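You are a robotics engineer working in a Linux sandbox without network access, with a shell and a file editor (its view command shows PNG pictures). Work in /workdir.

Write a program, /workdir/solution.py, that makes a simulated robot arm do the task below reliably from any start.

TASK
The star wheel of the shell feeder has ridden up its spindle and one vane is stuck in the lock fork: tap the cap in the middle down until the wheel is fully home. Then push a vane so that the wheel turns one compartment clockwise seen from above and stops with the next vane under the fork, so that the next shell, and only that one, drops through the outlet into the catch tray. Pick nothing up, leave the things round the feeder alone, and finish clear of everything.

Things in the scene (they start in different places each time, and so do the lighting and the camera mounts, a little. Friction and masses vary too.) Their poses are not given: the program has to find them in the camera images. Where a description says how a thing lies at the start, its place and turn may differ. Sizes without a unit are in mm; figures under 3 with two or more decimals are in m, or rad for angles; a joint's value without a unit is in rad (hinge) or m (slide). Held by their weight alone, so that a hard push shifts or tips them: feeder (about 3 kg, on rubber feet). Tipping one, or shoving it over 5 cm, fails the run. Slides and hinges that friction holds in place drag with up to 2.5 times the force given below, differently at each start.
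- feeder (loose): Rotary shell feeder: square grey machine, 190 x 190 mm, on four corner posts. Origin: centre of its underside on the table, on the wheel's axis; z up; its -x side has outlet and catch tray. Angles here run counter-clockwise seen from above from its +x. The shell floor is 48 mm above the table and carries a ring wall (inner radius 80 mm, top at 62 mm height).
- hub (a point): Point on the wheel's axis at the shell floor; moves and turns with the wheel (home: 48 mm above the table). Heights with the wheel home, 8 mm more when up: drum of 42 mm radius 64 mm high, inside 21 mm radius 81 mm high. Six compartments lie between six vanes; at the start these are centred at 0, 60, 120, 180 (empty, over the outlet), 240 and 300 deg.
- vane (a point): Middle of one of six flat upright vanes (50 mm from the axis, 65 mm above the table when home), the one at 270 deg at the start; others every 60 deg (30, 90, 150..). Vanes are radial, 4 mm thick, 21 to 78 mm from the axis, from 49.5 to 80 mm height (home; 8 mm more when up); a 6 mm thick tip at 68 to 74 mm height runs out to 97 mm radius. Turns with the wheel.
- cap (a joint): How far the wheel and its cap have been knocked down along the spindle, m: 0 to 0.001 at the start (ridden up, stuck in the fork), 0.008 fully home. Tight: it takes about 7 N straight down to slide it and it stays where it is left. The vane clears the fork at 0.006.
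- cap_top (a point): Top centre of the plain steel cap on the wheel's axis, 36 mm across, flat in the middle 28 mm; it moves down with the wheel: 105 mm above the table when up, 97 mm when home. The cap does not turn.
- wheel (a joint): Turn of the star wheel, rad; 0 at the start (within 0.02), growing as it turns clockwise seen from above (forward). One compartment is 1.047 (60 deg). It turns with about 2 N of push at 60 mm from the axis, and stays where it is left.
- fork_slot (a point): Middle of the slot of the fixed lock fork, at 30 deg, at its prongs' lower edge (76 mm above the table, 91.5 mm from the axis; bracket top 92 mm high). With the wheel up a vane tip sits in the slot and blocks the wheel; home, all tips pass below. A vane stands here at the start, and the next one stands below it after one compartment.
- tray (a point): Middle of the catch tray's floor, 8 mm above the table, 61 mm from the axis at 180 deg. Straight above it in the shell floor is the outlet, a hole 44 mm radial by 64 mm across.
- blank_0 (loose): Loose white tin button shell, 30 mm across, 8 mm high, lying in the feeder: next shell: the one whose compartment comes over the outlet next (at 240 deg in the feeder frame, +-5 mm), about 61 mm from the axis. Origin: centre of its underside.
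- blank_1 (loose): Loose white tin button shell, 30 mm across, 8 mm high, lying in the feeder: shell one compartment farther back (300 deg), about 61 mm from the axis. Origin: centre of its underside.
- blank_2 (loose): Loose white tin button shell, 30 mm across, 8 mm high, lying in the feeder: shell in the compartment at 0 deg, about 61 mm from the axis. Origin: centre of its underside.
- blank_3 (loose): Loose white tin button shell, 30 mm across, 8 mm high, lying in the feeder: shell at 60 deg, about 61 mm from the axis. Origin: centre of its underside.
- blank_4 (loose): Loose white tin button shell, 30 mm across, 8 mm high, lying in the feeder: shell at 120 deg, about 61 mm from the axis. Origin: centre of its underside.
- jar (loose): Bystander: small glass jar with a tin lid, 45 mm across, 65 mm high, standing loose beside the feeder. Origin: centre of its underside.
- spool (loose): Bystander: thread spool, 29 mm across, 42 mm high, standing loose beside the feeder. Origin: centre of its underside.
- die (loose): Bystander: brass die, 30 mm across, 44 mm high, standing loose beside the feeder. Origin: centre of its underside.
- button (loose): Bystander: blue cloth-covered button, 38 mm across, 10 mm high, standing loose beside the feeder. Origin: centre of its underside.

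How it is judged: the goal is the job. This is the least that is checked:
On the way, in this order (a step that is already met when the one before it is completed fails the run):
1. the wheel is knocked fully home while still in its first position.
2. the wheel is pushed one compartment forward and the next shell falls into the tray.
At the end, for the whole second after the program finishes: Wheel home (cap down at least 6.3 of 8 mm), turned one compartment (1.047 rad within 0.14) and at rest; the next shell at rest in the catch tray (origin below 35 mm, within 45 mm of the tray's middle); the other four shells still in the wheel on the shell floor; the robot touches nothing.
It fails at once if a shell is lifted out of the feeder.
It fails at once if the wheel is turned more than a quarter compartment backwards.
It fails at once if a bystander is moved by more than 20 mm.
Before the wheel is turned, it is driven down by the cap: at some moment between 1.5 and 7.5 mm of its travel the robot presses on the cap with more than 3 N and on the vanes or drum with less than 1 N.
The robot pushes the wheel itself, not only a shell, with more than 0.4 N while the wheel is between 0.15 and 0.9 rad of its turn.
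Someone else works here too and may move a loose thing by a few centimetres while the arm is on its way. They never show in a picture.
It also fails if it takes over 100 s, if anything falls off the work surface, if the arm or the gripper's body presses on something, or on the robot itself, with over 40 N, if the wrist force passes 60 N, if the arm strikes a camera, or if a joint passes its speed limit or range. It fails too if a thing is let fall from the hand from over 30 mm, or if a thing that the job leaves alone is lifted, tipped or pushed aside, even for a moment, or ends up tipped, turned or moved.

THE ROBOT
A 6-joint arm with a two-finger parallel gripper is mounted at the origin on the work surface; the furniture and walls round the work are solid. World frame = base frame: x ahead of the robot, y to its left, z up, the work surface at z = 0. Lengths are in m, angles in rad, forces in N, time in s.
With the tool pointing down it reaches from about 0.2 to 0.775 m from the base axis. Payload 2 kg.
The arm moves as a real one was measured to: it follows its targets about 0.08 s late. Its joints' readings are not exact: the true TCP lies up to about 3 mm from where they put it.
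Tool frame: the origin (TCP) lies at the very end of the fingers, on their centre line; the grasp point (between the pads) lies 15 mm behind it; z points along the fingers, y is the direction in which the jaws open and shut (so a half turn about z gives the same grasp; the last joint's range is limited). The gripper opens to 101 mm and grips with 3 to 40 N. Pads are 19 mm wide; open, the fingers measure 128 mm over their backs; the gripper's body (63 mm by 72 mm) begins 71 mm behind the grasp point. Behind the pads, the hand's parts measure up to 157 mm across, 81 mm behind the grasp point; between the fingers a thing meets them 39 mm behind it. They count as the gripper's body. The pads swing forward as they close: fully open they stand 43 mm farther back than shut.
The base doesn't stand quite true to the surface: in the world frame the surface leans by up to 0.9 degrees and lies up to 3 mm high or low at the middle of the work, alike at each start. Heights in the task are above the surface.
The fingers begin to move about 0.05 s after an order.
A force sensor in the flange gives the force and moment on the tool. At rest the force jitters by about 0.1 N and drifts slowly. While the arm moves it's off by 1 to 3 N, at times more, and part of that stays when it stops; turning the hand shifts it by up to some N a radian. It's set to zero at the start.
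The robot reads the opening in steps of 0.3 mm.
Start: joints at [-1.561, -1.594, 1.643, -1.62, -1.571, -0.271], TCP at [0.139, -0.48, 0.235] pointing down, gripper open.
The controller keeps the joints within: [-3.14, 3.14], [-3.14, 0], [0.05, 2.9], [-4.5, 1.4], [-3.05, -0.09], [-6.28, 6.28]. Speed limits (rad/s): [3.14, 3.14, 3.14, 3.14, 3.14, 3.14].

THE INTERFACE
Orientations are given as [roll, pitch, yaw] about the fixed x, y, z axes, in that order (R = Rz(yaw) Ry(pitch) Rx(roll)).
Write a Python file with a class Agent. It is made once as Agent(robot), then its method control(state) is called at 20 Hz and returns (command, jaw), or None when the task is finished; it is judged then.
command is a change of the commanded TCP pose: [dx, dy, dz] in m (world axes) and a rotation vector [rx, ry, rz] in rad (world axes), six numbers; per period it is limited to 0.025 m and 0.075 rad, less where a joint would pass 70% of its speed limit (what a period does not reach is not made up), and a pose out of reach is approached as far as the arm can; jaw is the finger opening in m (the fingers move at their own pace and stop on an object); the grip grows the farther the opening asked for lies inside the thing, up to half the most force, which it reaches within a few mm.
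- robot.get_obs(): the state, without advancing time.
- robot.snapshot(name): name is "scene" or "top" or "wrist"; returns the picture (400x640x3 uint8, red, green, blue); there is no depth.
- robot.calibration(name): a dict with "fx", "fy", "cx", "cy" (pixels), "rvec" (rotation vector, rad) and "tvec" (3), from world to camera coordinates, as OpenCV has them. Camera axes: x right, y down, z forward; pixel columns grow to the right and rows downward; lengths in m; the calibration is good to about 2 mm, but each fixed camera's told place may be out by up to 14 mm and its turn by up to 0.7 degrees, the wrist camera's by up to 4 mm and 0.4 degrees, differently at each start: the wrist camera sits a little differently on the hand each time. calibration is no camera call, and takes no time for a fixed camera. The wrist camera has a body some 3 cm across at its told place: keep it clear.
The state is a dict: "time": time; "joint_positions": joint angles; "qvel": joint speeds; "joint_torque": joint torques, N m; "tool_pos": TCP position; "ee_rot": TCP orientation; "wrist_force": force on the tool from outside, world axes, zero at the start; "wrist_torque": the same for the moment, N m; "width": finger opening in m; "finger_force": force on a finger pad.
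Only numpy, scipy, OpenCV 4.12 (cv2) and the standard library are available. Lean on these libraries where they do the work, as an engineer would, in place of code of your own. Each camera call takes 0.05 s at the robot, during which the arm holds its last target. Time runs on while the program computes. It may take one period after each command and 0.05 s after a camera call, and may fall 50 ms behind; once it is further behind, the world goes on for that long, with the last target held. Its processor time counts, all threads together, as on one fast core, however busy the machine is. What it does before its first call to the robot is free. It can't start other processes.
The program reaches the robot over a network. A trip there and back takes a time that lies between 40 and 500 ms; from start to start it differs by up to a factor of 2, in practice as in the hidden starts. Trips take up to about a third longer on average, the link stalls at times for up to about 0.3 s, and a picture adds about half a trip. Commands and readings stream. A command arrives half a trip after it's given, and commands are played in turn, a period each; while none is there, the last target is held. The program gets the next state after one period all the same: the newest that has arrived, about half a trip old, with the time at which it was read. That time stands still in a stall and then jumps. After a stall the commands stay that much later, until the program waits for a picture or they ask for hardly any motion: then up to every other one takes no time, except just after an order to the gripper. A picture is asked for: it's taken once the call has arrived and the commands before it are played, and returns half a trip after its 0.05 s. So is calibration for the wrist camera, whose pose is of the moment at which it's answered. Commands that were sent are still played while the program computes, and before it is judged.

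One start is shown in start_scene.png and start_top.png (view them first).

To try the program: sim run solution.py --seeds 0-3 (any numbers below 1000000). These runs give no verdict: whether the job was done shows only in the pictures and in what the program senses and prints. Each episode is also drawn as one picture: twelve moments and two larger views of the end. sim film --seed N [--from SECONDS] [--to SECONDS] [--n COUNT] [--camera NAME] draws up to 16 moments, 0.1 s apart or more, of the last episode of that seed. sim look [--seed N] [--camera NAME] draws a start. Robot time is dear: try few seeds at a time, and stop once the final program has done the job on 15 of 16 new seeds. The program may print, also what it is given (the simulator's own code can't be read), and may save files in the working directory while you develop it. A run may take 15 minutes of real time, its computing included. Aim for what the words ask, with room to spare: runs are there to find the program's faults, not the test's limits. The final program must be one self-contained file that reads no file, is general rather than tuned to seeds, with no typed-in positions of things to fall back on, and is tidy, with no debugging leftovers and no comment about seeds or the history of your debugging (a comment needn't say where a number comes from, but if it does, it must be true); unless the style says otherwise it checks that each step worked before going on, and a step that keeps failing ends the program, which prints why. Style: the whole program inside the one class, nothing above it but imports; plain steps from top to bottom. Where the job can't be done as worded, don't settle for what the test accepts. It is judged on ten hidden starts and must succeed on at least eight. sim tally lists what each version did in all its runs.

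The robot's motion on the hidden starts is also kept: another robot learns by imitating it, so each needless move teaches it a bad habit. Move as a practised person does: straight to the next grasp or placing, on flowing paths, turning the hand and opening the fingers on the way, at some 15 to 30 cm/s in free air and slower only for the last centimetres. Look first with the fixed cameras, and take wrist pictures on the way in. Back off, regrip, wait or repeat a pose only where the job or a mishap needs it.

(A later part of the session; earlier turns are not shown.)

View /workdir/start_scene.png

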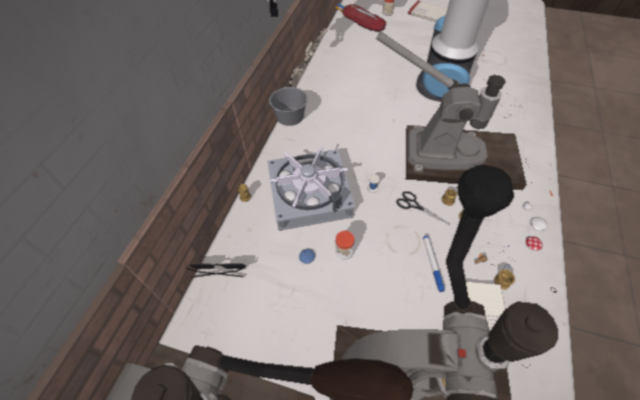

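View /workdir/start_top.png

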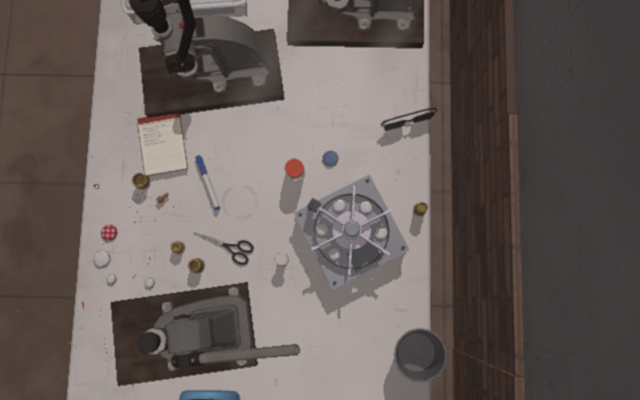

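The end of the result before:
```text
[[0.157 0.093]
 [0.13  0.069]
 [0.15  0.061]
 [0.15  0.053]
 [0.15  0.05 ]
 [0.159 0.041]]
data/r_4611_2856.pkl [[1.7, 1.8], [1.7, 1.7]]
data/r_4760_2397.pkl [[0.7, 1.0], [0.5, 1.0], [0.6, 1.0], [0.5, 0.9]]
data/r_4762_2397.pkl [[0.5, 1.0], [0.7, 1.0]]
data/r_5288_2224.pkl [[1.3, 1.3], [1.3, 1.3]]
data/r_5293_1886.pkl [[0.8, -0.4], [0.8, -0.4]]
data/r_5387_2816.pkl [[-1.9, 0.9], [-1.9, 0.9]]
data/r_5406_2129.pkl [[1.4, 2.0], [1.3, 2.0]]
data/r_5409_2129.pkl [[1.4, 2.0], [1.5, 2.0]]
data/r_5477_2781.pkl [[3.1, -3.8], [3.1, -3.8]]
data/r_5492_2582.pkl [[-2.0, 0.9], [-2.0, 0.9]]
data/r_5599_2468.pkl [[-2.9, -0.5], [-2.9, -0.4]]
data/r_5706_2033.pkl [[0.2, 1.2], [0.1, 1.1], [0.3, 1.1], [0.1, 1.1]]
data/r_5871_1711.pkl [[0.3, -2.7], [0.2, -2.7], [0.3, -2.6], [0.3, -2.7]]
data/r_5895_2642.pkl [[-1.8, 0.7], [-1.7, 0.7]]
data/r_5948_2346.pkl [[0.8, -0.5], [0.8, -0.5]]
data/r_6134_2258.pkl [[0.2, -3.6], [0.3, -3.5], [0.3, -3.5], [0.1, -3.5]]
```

```bash
cd /workdir; wc -l after.txt; head -3 after.txt; cat solution.py; sim run solution.py --seeds 100-107;  sim run solution.py --seeds 108-115
```

```text
22 after.txt
0 True [ 0.444 -0.303] 0.69 -0.51 | 1 True [ 0.56  -0.251] 0.52 0.26 | 2 True [ 0.544 -0.221] 0.53 -0.38
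3 True [ 0.596 -0.243] 0.69 0.09 | 4 True [ 0.526 -0.247] 0.67 -0.40 | 5 True [ 0.58  -0.183] 0.60 -0.21
6 True [ 0.552 -0.251] 0.65 -0.16 | 7 True [ 0.552 -0.229] 0.62 0.05 | 8 True [ 0.536 -0.149] 0.64 0.30
import cv2
import numpy as np
from scipy.interpolate import BPoly
from scipy.ndimage import map_coordinates
from scipy.spatial.transform import Rotation


class Agent:
    """Knocks the shell feeder's wheel home with the shut fingertips, then pushes it one compartment on."""

    DT = 0.05
    TRIES = 3

    # The feeder; heights are above the table, with the wheel home.
    STEP = np.pi / 3
    FLOOR_Z = 0.048
    RING_INNER, RING_OUTER, RING_Z = 0.0802, 0.0832, 0.062
    SCREW_XY = 0.085
    VANE_HALF = 0.002
    TRAY_Z, SHELL_RADIUS = 0.008, 0.015
    CAP_UP_Z, CAP_HOME_Z, LEAST_TRAVEL = 0.105, 0.097, 0.007

    # The shut hand in the tool frame; the outline (y, z) is what it hides from the wrist camera.
    TIP_HALF_X, TIP_HALF_Y = 0.0095, 0.0136
    HAND_OUTLINE = [(0.016, 0.004), (0.017, -0.026), (0.034, -0.042), (0.036, -0.100)]

    # Fingertip heights above the table, and where the fingertips meet the vane.
    HOVER_Z, PUSH_Z, CLEAR_Z = 0.145, 0.068, 0.215
    PUSH_RADIUS, PUSH_GIVE = 0.059, 0.001

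    # Speeds; near a stop, speed = RAMP * distance ** (2 / 3), which is constant jerk.
    FREE_SPEED, NEAR_SPEED, PUSH_SPEED, PRESS_SPEED = 0.28, 0.15, 0.05, 0.014
    TURN_SPEED, RAMP = 1.0, 2.2

    # The cap slides with at most 17.5 N, so more means its stop. The arm gives about 1 mm per 15 N.
    TOUCH_FORCE, STOP_FORCE, JAM_FORCE, SQUEEZE = 3.5, 21.0, 15.0, 0.002

    # What counts as seen in a picture, and as turned far enough.
    RING_SEEN, EDGES_SEEN, SHELL_SEEN = 0.33, 0.09, 0.53
    TURN_TOLERANCE = 0.06

    def __init__(self, robot):
        self.robot = robot
        self.cap_touched = False
        self.steps = self.run()

    def control(self, state):
        self.state = state
        return next(self.steps, None)

    # ---------------------------------------------------------------- the job

    def run(self):
        self.target, self.target_yaw = np.array(self.state["tool_pos"]), self.state["ee_rot"][2]

        # 1. Find the feeder from overhead.
        if not self.find_feeder_from_above():
            print("Stopped: the feeder is not to be seen in the top camera.")
            return
        self.measure_camera_mount()

        # 2. Go over the cap with the fingers shut, look closely, and knock it home.
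        for _ in range(self.TRIES):
            fault = yield from self.knock_cap_home()
            if not fault:
                break
        else:
            yield from self.give_up(fault)
            return

        # 3. Push the wheel one compartment forward, rise clear, and see where it stands.
        for _ in range(self.TRIES):
            yield from self.push_wheel()
            view = self.wrist_view()
            if not self.find_feeder_closely(view):
                yield from self.give_up("the feeder is not to be seen after the push")
                return
            self.turn = self.STEP + self.find_wheel_turn(view, 0.0)[0]
            if self.turn > self.STEP - self.TURN_TOLERANCE:
                break
        if abs(self.turn - self.STEP) > self.TURN_TOLERANCE:
            yield from self.give_up(f"the wheel stands at {self.turn:.3f} rad, not at one compartment")
            return

        # 4. See that the next shell, and only that one, has dropped.
        fault = self.check_shells(view) and self.check_shells(self.wrist_view())
        if fault:
            print(f"Stopped: the wheel is home and turned {self.turn:.3f} rad, but {fault}.")
            return
        print(f"Done: wheel home and turned {self.turn:.3f} rad, one shell in the tray, four in the wheel.")

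    def find_feeder_from_above(self):
        for _ in range(self.TRIES):
            view = self.top_view()
            eye = -view["rot"].T @ view["shift"]
            middle = eye - view["rot"][2] * eye[2] / view["rot"][2, 2]
            origin, match = self.find_ring(view, middle, 0.40)
            if match > self.RING_SEEN:
                self.origin, self.yaw = origin, self.find_yaw_roughly(view, origin)
                return True
        return False

    def find_feeder_closely(self, view):
        origin, edges = self.fit_ring(view, self.find_ring(view, self.origin, 0.09)[0])
        if edges < self.EDGES_SEEN:
            return False
        self.origin, self.yaw = origin, self.find_yaw_finely(view, origin, self.yaw)
        return True

    def knock_cap_home(self):
        """Returns what went wrong, or None once the wheel is home and the fingertips are just above the cap."""
        for _ in range(self.TRIES):
            hover = self.origin + [0, 0, self.HOVER_Z]
            yield from self.glide([[*(self.target + hover)[:2] / 2, max(self.target[2], hover[2])], hover], self.FREE_SPEED)
            if not self.find_feeder_closely(self.wrist_view(aim=True)):
                self.find_feeder_from_above()
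            elif np.linalg.norm((self.origin - hover)[:2]) < 0.035:
                break
        else:
            return "the wrist camera does not find the feeder under the hand"

        cap = self.origin + [0, 0, self.CAP_UP_Z]
        yield from self.glide([cap + [0, 0, 0.025], cap + [0, 0, 0.007]], self.NEAR_SPEED, end_speed=self.PRESS_SPEED)
        stop_z = yield from self.press_down(cap[2])
        yield from self.glide([self.target + [0, 0, 0.014]], self.NEAR_SPEED)
        if stop_z is None:
            yield from self.glide([[*self.target[:2], hover[2]]], self.NEAR_SPEED)
            return "the cap was not felt to reach its stop"

        view = self.wrist_view(aim=True)
        if not self.find_feeder_closely(view):
            return "the feeder is not to be seen after the press"
        self.turn, as_home = self.find_wheel_turn(view, 0.0)
        if as_home < self.find_wheel_turn(view, self.CAP_UP_Z - self.CAP_HOME_Z)[1]:
            return "the vanes still stand high after the press"
        if abs(self.turn) > 2 * self.TURN_TOLERANCE:
            return "no vane stands under the fork after the press"
        self.table_z = stop_z - self.CAP_HOME_Z
        return None

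    def press_down(self, cap_z):
        """Presses until the cap's stop is felt and returns the fingertips' height there, or None.

        Readings come late, so the target never goes more than SQUEEZE below the highest place where the stop
        can still be. The arm's give then bounds the force, however long the link stalls.
        """
        travel = 0.0 if self.cap_touched else self.LEAST_TRAVEL
        touch_z, unloaded = cap_z + 0.007, self.state["wrist_force"][2]
        for _ in range(round(15 / self.DT)):
            z, force = self.state["tool_pos"][2], self.state["wrist_force"][2] - unloaded
            if force < self.TOUCH_FORCE:
                touch_z = max(min(touch_z, z), cap_z - 0.003)
            else:
                self.cap_touched = True
            if force > self.STOP_FORCE and z < touch_z - 0.7 * travel:
                return z
            if z < cap_z - (0.015 if self.cap_touched else 0.008):
                break
            lowest = min(z, touch_z - travel) - self.SQUEEZE
            drop = np.clip(0.5 * (self.target[2] - lowest), 0, self.PRESS_SPEED * self.DT)
            yield self.command(self.target - [0, 0, drop], self.target_yaw)
        return None

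    def push_wheel(self):
        """Dips into the empty compartment, sweeps the vane ahead of it round to its next place, and rises clear."""
        base = np.array([*self.origin[:2], self.table_z])
        vane = self.yaw + 2.5 * self.STEP
        angles = np.linspace(vane - self.turn + self.STEP / 4, vane - self.STEP, 60)
        sweep = self.polar(base, angles, self.PUSH_RADIUS, self.PUSH_Z, self.TIP_HALF_Y + self.VANE_HALF - self.PUSH_GIVE)
        above = np.array([*sweep[0, :2], self.target[2]])
        dip = self.curve([above, above, sweep[0], sweep[6]])
        speeds = np.r_[np.linspace(self.NEAR_SPEED, self.PUSH_SPEED, len(dip)), np.full(len(sweep[7:]), self.PUSH_SPEED)]
        unloaded = self.state["wrist_force"]
        release = sweep[-8]
        for command in self.follow(np.vstack([dip, sweep[7:]]), speeds):
            yield command
            if np.linalg.norm(self.state["wrist_force"] - unloaded) > self.JAM_FORCE:
                release = self.state["tool_pos"]
                break
        clear = self.polar(base, self.yaw + np.pi, 0.03, self.CLEAR_Z)
        yield from self.glide([release + [0, 0, 0.015], release + [0, 0, 0.080], clear], self.FREE_SPEED)

    def check_shells(self, view):
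        """Returns what is wrong with the shells after the turn, or None."""
        if self.shell_shows(view, np.pi, self.TRAY_Z) < self.SHELL_SEEN:
            return "no shell is to be seen in the tray"
        for degrees in (240, 300, 0, 60):
            if self.shell_shows(view, np.radians(degrees), self.FLOOR_Z) < self.SHELL_SEEN:
                return f"no shell is to be seen in the compartment at {degrees} deg"
        return None

    def give_up(self, reason):
        print(f"Stopped: {reason}.")
        yield from self.glide([[*self.target[:2], max(self.target[2], self.CLEAR_Z)]], self.NEAR_SPEED)

    # ---------------------------------------------------------------- motion

    def command(self, position, yaw):
        change = np.r_[position - self.target, 0, 0, yaw - self.target_yaw]
        self.target, self.target_yaw = position, yaw
        return change, 0.0

    def curve(self, points):
        """Bezier curve from the present target, shaped by `points` and ending at the last."""
        return BPoly(np.vstack([self.target, *points])[:, None], [0, 1])(np.linspace(0, 1, 60))

    def glide(self, points, speed, end_speed=0.0):
        yield from self.follow(self.curve(points), speed, end_speed)

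    def follow(self, path, speeds, end_speed=0.0):
        """Runs along a path with soft ramps, turning the hand square to the feeder on the way."""
        along = np.r_[0, np.cumsum(np.linalg.norm(np.diff(path, axis=0), axis=1))] + np.arange(len(path)) * 1e-9
        start_yaw = self.target_yaw
        swing = (self.yaw - np.pi / 2 - start_yaw + np.pi) % (2 * np.pi) - np.pi
        edges = np.linspace(0, along[-1], 400)
        places = (edges[1:] + edges[:-1]) / 2
        speed = np.minimum.reduce([np.interp(places, along, np.broadcast_to(speeds, along.shape)),
                                   self.RAMP * places ** (2 / 3), self.RAMP * (along[-1] - places) ** (2 / 3) + end_speed])
        times = np.r_[0, np.cumsum(np.diff(edges) / speed)]
        periods = int(np.ceil(max(times[-1], 2 * abs(swing) / self.TURN_SPEED) / self.DT))
        for share in np.arange(1, periods + 1) / periods:
            place = np.interp(share * times[-1], times, edges)
            position = np.array([np.interp(place, along, axis) for axis in path.T])
            yield self.command(position, start_yaw + swing * (1 - np.cos(np.pi * share)) / 2)

    # ---------------------------------------------------------------- pictures

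    def top_view(self):
        image = self.robot.snapshot("top")
        cal = self.robot.calibration("top")
        return self.make_view(image, cal, Rotation.from_rotvec(cal["rvec"]).as_matrix(), cal["tvec"])

    def measure_camera_mount(self):
        """Pose of the wrist camera in the tool frame; the arm must be at rest."""
        cal = self.wrist_cal = self.robot.calibration("wrist")
        state = self.robot.get_obs()
        to_camera = Rotation.from_rotvec(cal["rvec"]).as_matrix()
        self.mount_rot = to_camera @ Rotation.from_euler("xyz", state["ee_rot"]).as_matrix()
        self.mount_shift = to_camera @ state["tool_pos"] + cal["tvec"]

    def wrist_view(self, aim=False):
        """A wrist picture with the hand masked out. With `aim`, the fingertips in it correct the camera's place."""
        image = self.robot.snapshot("wrist")
        self.state = self.robot.get_obs()
        view = self.make_view(image, self.wrist_cal, self.mount_rot, self.mount_shift)
        if aim:
            self.mount_error = self.fingertip_offset(view)
        view["shift"] = view["shift"] + self.mount_error
        outline = [(self.TIP_HALF_X, y, z) for y, z in self.HAND_OUTLINE]
        outline += [(x, -y, z) for x, y, z in reversed(outline)]
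        hand = np.zeros(image.shape[:2], np.uint8)
        cv2.fillPoly(hand, [self.project(view, np.array(outline)).round().astype(np.int32)], 1)
        view["light"][hand > 0] = np.nan
        view["rot"] = view["rot"] @ Rotation.from_euler("xyz", self.state["ee_rot"]).as_matrix().T
        view["shift"] = view["shift"] - view["rot"] @ self.state["tool_pos"]
        return view

    def fingertip_offset(self, view):
        """How far the dark, closed fingertips stand from their told place, in camera axes."""
        tip_x, tip_y = self.TIP_HALF_X, self.TIP_HALF_Y
        edge = [(tip_x, side * y, 0) for side in (-1, 1) for y in np.linspace(0.005, 0.011, 6)]
        normal = [(0.001, 0, 0)] * len(edge)
        for side in (-1, 1):
            edge += [(tip_x, side * tip_y, -z) for z in np.linspace(0.005, 0.020, 8)]
            normal += [(0, side * 0.001, 0)] * 8
        steps = np.arange(-0.007, 0.007, 0.0002)
        offsets = np.stack(np.meshgrid(steps, steps, [0.0]), -1).reshape(-1, 3)
        points = np.array(edge) + (offsets @ view["rot"])[:, None]
        contrast = (self.sample(view, points + normal) - self.sample(view, points - normal)).mean(1)
        return offsets[contrast > 0.92 * contrast.max()].mean(0)

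    @staticmethod
    def make_view(image, cal, rot, shift):
        """Brightness is kept as its logarithm, so that contrasts are alike in light and in shadow."""
        grey = cv2.cvtColor(image, cv2.COLOR_RGB2GRAY).astype(np.float32)
        return {"light": np.log(cv2.GaussianBlur(grey, (0, 0), 0.6) + 15), "rot": rot, "shift": np.asarray(shift),
                "focus": np.array([cal["fx"], cal["fy"]]), "middle": np.array([cal["cx"], cal["cy"]])}

    @staticmethod
    def project(view, points):
        seen = points @ view["rot"].T + view["shift"]
        return seen[..., :2] / seen[..., 2:] * view["focus"] + view["middle"]

    def sample(self, view, points):
        """Brightness at points in space; NaN where they are out of the picture or behind the hand."""
        pixels = self.project(view, points)
        return map_coordinates(view["light"], [pixels[..., 1], pixels[..., 0]], order=1, cval=np.nan)

    @staticmethod
    def polar(origin, angle, radius, height, across=0.0):
        """World points at an angle and radius from an upright axis, moved `across` counter-clockwise."""
        cos, sin = np.cos(angle), np.sin(angle)
        return origin + np.stack(np.broadcast_arrays(radius * cos - across * sin, radius * sin + across * cos, height), -1)

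    @staticmethod
    def mean_seen(values, axis):
        """Mean over the visible samples, 0 where there are none."""
        return np.nansum(values, axis) / np.maximum(np.isfinite(values).sum(axis), 1)

    # ---------------------------------------------------------------- finding the feeder

    def find_ring(self, view, middle, reach):
        """Axis of the dark ring wall within `reach` of `middle`, to a few mm, and how well it matches."""
        cell, half = 0.002, 46
        span = np.arange(-round(reach / cell) - half, round(reach / cell) + half + 1) * cell
        x, y = np.meshgrid(middle[0] + span, middle[1] + span, indexing="ij")
        plan = self.sample(view, np.stack([x, y, np.full_like(x, self.RING_Z)], -1)).astype(np.float32)
        brush = cv2.getStructuringElement(cv2.MORPH_ELLIPSE, (7, 7))
        dark_lines = np.minimum(cv2.morphologyEx(np.nan_to_num(plan), cv2.MORPH_BLACKHAT, brush), 0.3)
        radius = np.hypot(*np.mgrid[-half:half + 1, -half:half + 1]) * cell
        ring = np.exp(-((radius - self.RING_INNER - 0.001) / 0.003) ** 2).astype(np.float32)
        _, match, _, (j, i) = cv2.minMaxLoc(cv2.matchTemplate(dark_lines, ring, cv2.TM_CCOEFF_NORMED))
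        return np.array([x[i + half, j + half], y[i + half, j + half], 0.0]), match

    def fit_ring(self, view, origin):
        """Feeder origin that best puts the ring wall's two edges on edges in the picture, and how well they show."""
        angles = np.radians(np.arange(0, 360, 4))
        for step, probe in ((0.002, 0.0015), (0.0007, 0.0008), (0.00025, 0.0006)):
            guesses = origin + np.mgrid[-3:4, -3:4, -3:4].reshape(3, -1).T * step * np.array([1, 1, 1.5])
            contrast = []
            for radius, height, away in ((self.RING_OUTER, self.RING_Z, probe), (self.RING_INNER, self.FLOOR_Z, -probe)):
                beside, wall = (self.sample(view, self.polar(guesses[:, None], angles, radius + d, height)) for d in (away, -away))
                contrast.append(np.clip(beside - wall, -0.3, 0.3))
            score = self.mean_seen(np.concatenate(contrast, 1), 1)
            origin = guesses[score.argmax()]
        return origin, score.max()

    def find_yaw_roughly(self, view, origin):
        """Which way round the feeder stands, from its dark fork, outlet and corner screws."""
        yaws = np.radians(np.arange(0, 360, 1.0))
        fork = self.polar(origin, yaws[:, None, None] + self.STEP / 2, np.linspace(0.097, 0.107, 4)[:, None], 0.092,
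                          np.linspace(-0.009, 0.009, 7))
        outlet = self.polar(origin, yaws[:, None, None] + np.pi, np.linspace(0.052, 0.072, 4)[:, None], self.FLOOR_Z,
                            np.linspace(-0.020, 0.020, 7))
        fork, outlet = (self.mean_seen(np.nanmedian(light) - light, (1, 2))
                        for light in (self.sample(view, fork), self.sample(view, outlet)))
        return yaws[np.argmax(fork + 0.7 * outlet + 2 * self.screw_contrast(view, origin, yaws))]

    def find_yaw_finely(self, view, origin, near):
        yaws = near + np.radians(np.arange(-40, 40, 0.15))
        return yaws[np.argmax(self.screw_contrast(view, origin, yaws))]

    def screw_contrast(self, view, origin, yaws):
        """For each turn of the feeder, how much darker its four screw heads would be than the plate round them."""
        screws = self.polar(origin, yaws[:, None] + np.radians([45, 135, 225, 315]), self.SCREW_XY * 2 ** 0.5, self.FLOOR_Z)
        around = np.radians(np.arange(0, 360, 30))
        head, plate = (self.sample(view, self.polar(screws[:, :, None], around, r, 0.0)) for r in (0.0025, 0.0055))
        return np.percentile(np.nan_to_num(np.clip(plate - head, 0, 0.6)), 30, axis=2).mean(1)

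    def find_wheel_turn(self, view, lift):
        """How far the vanes stand clockwise of their places under the fork, and how well they show."""
        turns = np.arange(-self.STEP / 2, self.STEP / 2, 0.003)
        vanes = (self.yaw - turns)[:, None, None] + (np.arange(6)[:, None] + 0.5) * self.STEP
        contrast = []
        for radii, height, half in ((np.linspace(0.030, 0.076, 16), 0.080, 0.002), (np.linspace(0.082, 0.095, 6), 0.074, 0.003)):
            for side in (-1, 1):
                top, beside = (self.sample(view, self.polar(self.origin, vanes, radii, height + lift, side * (half + d)))
                               for d in (-0.0008, 0.0008))
                contrast.append(np.clip(top - beside, -0.15, 0.15))
        score = self.mean_seen(np.concatenate(contrast, 2), (1, 2))
        return turns[score.argmax()], score.max()

    def shell_shows(self, view, angle, floor_z):
        """How well a shell's round rim shows, 0 to 1, at its best place in the compartment at `angle`."""
        radius, across = np.mgrid[0.046:0.074:0.001, -0.021:0.0211:0.001].reshape(2, -1)
        centres = self.polar(self.origin, self.yaw + angle, radius, floor_z + 0.003, across)
        around = np.radians(np.arange(0, 360, 15))
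        radial, tangential = (
            self.sample(view, self.polar(centres[:, None], around, self.SHELL_RADIUS + out, 0.0, along))
            - self.sample(view, self.polar(centres[:, None], around, self.SHELL_RADIUS - out, 0.0, -along))
            for out, along in ((0.0008, 0.0), (0.0, 0.0008)))
        return np.nan_to_num((radial ** 2 - tangential ** 2) / (radial ** 2 + tangential ** 2 + 0.03 ** 2)).mean(1).max()
seed 100: ran (13.29 s, 0.3 s of it while the program computed)
  peaks (forces smoothed over 0.04 s; joint_speed as a share of its limit): {'wrist_N': 24.93, 'joint_speed': 0.33}
  printed:
    Done: wheel home and turned 1.052 rad, one shell in the tray, four in the wheel.
seed 101: ran (14.0 s, 0.25 s of it while the program computed)
  peaks (forces smoothed over 0.04 s; joint_speed as a share of its limit): {'wrist_N': 27.11, 'joint_speed': 0.23}
  printed:
    Done: wheel home and turned 1.025 rad, one shell in the tray, four in the wheel.
seed 102: ran (12.75 s, 0.28 s of it while the program computed)
  peaks (forces smoothed over 0.04 s; joint_speed as a share of its limit): {'wrist_N': 28.9, 'joint_speed': 0.29}
  printed:
    Done: wheel home and turned 1.031 rad, one shell in the tray, four in the wheel.
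seed 103: ran (13.83 s, 0.3 s of it while the program computed)
  peaks (forces smoothed over 0.04 s; joint_speed as a share of its limit): {'wrist_N': 25.04, 'joint_speed': 0.21}
  printed:
    Done: wheel home and turned 1.040 rad, one shell in the tray, four in the wheel.
seed 104: ran (12.82 s, 0.25 s of it while the program computed)
  peaks (forces smoothed over 0.04 s; joint_speed as a share of its limit): {'wrist_N': 25.8, 'joint_speed': 0.32}
  printed:
    Done: wheel home and turned 1.028 rad, one shell in the tray, four in the wheel.
seed 105: ran (14.55 s, 0.22 s of it while the program computed)
  peaks (forces smoothed over 0.04 s; joint_speed as a share of its limit): {'wrist_N': 26.11, 'joint_speed': 0.29}
  printed:
    Done: wheel home and turned 1.052 rad, one shell in the tray, four in the wheel.
seed 106: ran (13.48 s, 0.28 s of it while the program computed)
  peaks (forces smoothed over 0.04 s; joint_speed as a share of its limit): {'wrist_N': 24.29, 'joint_speed': 0.22}
  printed:
    Done: wheel home and turned 1.055 rad, one shell in the tray, four in the wheel.
seed 107: ran (13.27 s, 0.23 s of it while the program computed)
  peaks (forces smoothed over 0.04 s; joint_speed as a share of its limit): {'wrist_N': 24.83, 'joint_speed': 0.21}
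  printed:
    Done: wheel home and turned 1.037 rad, one shell in the tray, four in the wheel.
seed 100 drawn, picture: /workdir/pics/film_40_100.png
seed 101 drawn, picture: /workdir/pics/film_40_101.png
seed 102 drawn, picture: /workdir/pics/film_40_102.png
seed 103 drawn, picture: /workdir/pics/film_40_103.png
seed 104 drawn, picture: /workdir/pics/film_40_104.png
seed 105 drawn, picture: /workdir/pics/film_40_105.png
seed 106 drawn, picture: /workdir/pics/film_40_106.png
seed 107 drawn, picture: /workdir/pics/film_40_107.png
8 run
seed 108: ran (13.88 s, 0.29 s of it while the program computed)
  peaks (forces smoothed over 0.04 s; joint_speed as a share of its limit): {'wrist_N': 26.75, 'joint_speed': 0.28}
  printed:
    Done: wheel home and turned 1.043 rad, one shell in the tray, four in the wheel.
seed 109: ran (14.24 s, 0.28 s of it while the program computed)
  peaks (forces smoothed over 0.04 s; joint_speed as a share of its limit): {'wrist_N': 29.31, 'joint_speed': 0.28}
  printed:
    Done: wheel home and turned 1.040 rad, one shell in the tray, four in the wheel.
seed 110: ran (12.78 s, 0.28 s of it while the program computed)
  peaks (forces smoothed over 0.04 s; joint_speed as a share of its limit): {'wrist_N': 28.43, 'joint_speed': 0.25}
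  printed:
    Done: wheel home and turned 1.043 rad, one shell in the tray, four in the wheel.
seed 111: ran (13.51 s, 0.26 s of it while the program computed)
  peaks (forces smoothed over 0.04 s; joint_speed as a share of its limit): {'wrist_N': 26.02, 'joint_speed': 0.21}
  printed:
    Done: wheel home and turned 1.037 rad, one shell in the tray, four in the wheel.
seed 112: ran (14.21 s, 0.23 s of it while the program computed)
  peaks (forces smoothed over 0.04 s; joint_speed as a share of its limit): {'wrist_N': 27.35, 'joint_speed': 0.23}
  printed:
    Done: wheel home and turned 1.040 rad, one shell in the tray, four in the wheel.
seed 113: ran (14.53 s, 0.24 s of it while the program computed)
  peaks (forces smoothed over 0.04 s; joint_speed as a share of its limit): {'wrist_N': 24.21, 'joint_speed': 0.21}
  printed:
    Done: wheel home and turned 1.031 rad, one shell in the tray, four in the wheel.
seed 114: ran (14.58 s, 0.23 s of it while the program computed)
  peaks (forces smoothed over 0.04 s; joint_speed as a share of its limit): {'wrist_N': 25.02, 'joint_speed': 0.21}
  printed:
    Done: wheel home and turned 1.040 rad, one shell in the tray, four in the wheel.
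seed 115: ran (14.47 s, 0.23 s of it while the program computed)
  peaks (forces smoothed over 0.04 s; joint_speed as a share of its limit): {'wrist_N': 24.78, 'joint_speed': 0.21}
  printed:
    Done: wheel home and turned 1.034 rad, one shell in the tray, four in the wheel.
seed 108 drawn, picture: /workdir/pics/film_48_108.png
seed 109 drawn, picture: /workdir/pics/film_48_109.png
seed 110 drawn, picture: /workdir/pics/film_48_110.png
seed 111 drawn, picture: /workdir/pics/film_48_111.png
seed 112 drawn, picture: /workdir/pics/film_48_112.png
seed 113 drawn, picture: /workdir/pics/film_48_113.png
seed 114 drawn, picture: /workdir/pics/film_48_114.png
seed 115 drawn, picture: /workdir/pics/film_48_115.png
8 run
```

```bash
cd /workdir; python3 -c "
import cv2,glob,numpy as np
F=[cv2.imread(glob.glob(f'pics/film_*_{s}.png')[0]) for s in range(100,116)]
T=[f[675:1025,20:500] for f in F]
cv2.imwrite('a.png',np.vstack([np.hstack(T[i*4:i*4+4]) for i in range(4)]))"; sim film --seed 105 --from 3 --to 13 --n 16 --camera wrist; sim tally
```

View /workdir/a.png

```text
picture: /workdir/pics/part_0_105.png
version 1, grab.py: 8 runs, on seeds 0-7; peak wrist force 0 N, highest fall 0 mm, largest shift of a thing to be left alone 0 mm
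version 2, grab.py: 6 runs, on seeds 6,8-11,15; peak wrist force 1 N, highest fall 0 mm, largest shift of a thing to be left alone 0 mm
version 3, exp.py: 2 runs, on seeds 0-1; peak wrist force 34 N, highest fall 0 mm, largest shift of a thing to be left alone 0 mm
version 4, dev.py: 4 runs, on seeds 0-3; peak wrist force 29 N, highest fall 14 mm, largest shift of a thing to be left alone 0 mm
version 5, dev.py: 8 runs, on seeds 2,15,20,23,25,44-45,60; peak wrist force 30 N, highest fall 14 mm, largest shift of a thing to be left alone 0 mm
version 6, f1.py: 1 runs, on seeds 45; peak wrist force 30 N, highest fall 10 mm, largest shift of a thing to be left alone 0 mm
version 7, f2.py: 1 runs, on seeds 46; peak wrist force 24 N, highest fall 13 mm, largest shift of a thing to be left alone 0 mm
version 8, f3.py: 1 runs, on seeds 52; peak wrist force 27 N, highest fall 11 mm, largest shift of a thing to be left alone 0 mm
version 9, f3.py: 1 runs, on seeds 47; peak wrist force 25 N, highest fall 15 mm, largest shift of a thing to be left alone 0 mm
version 10, solution.py as it stands: 16 runs, on seeds 100-115; peak wrist force 29 N, highest fall 13 mm, largest shift of a thing to be left alone 0 mm
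```

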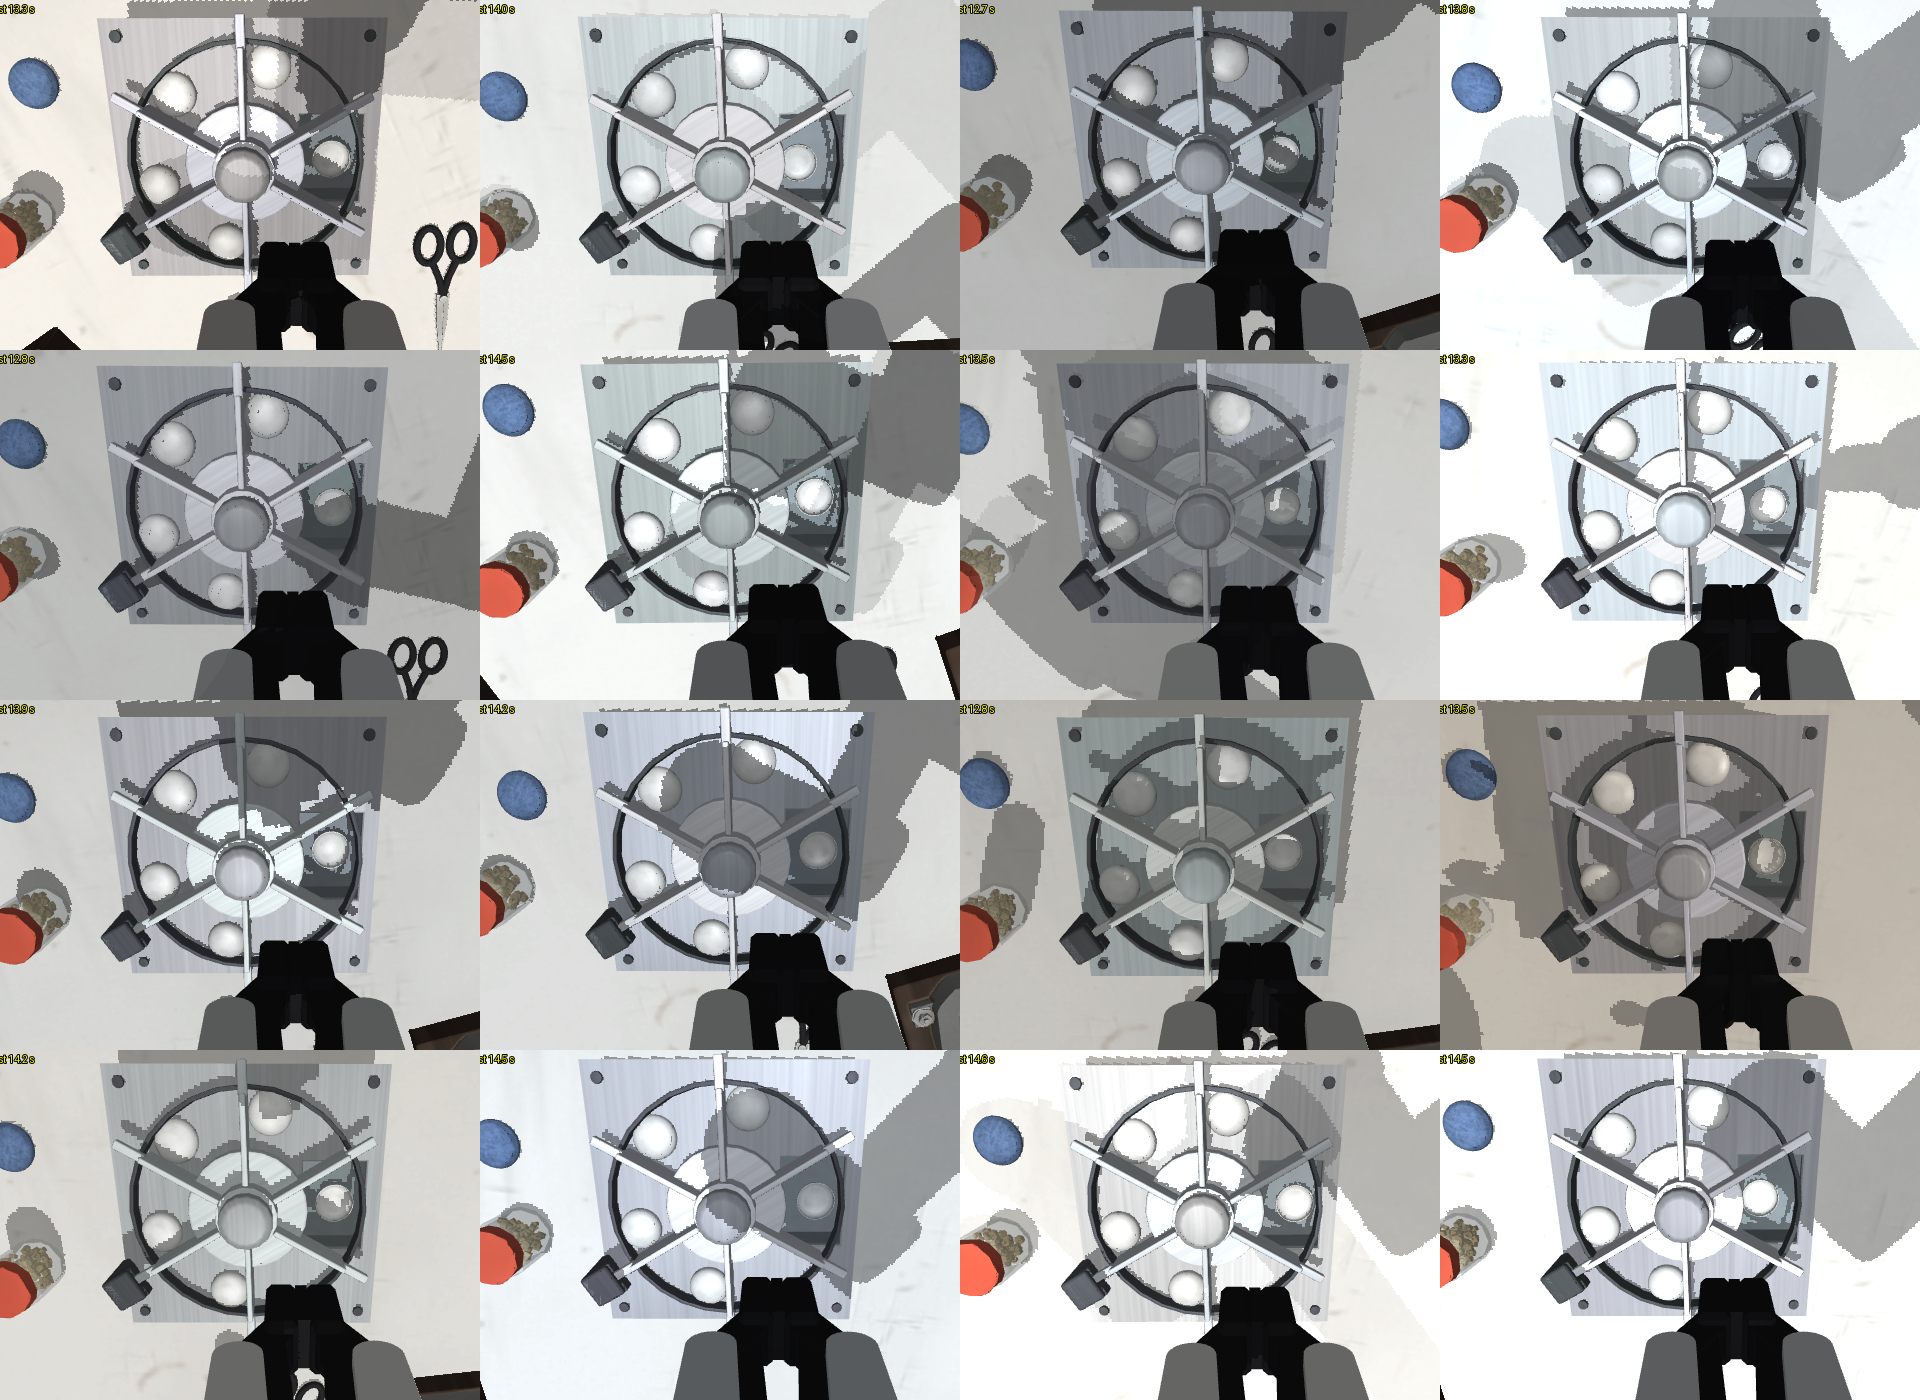

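View /workdir/pics/part_0_105.png

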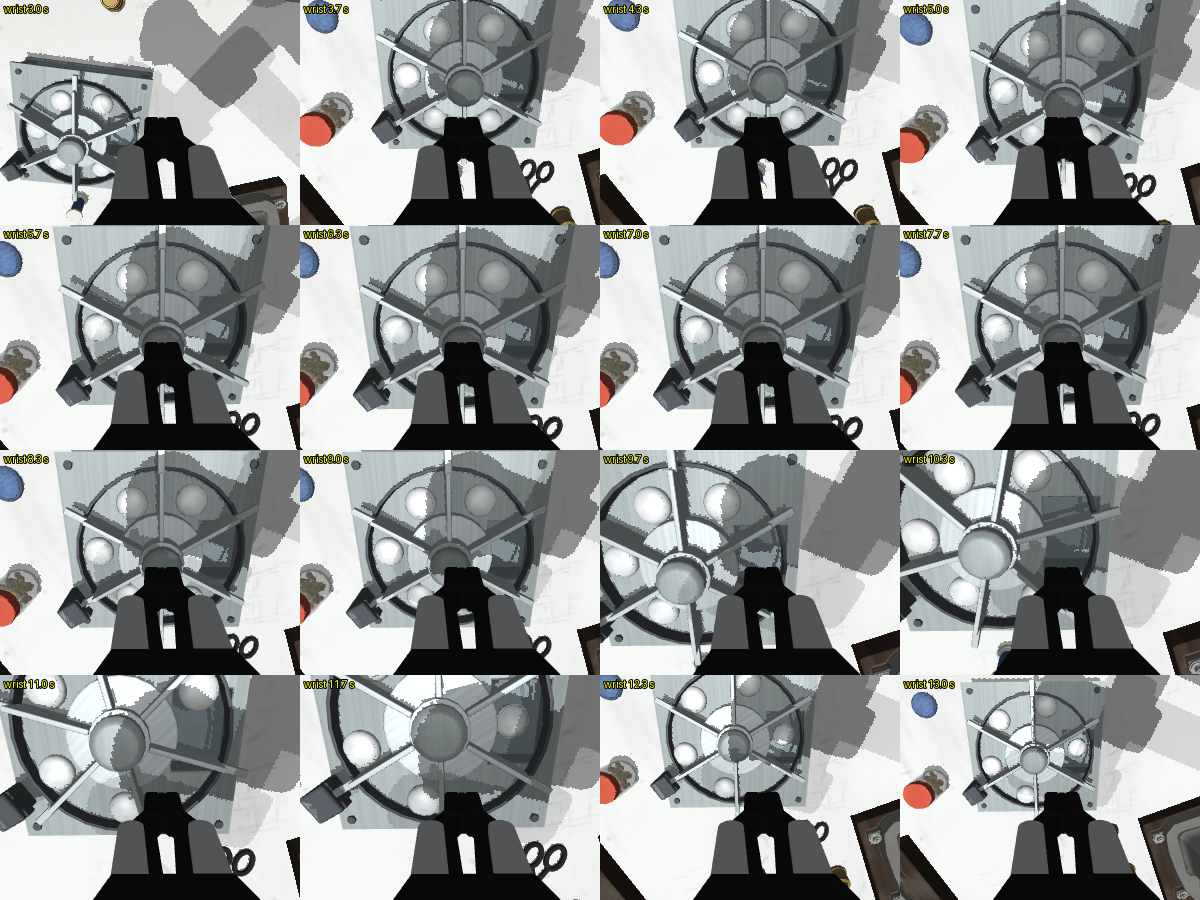

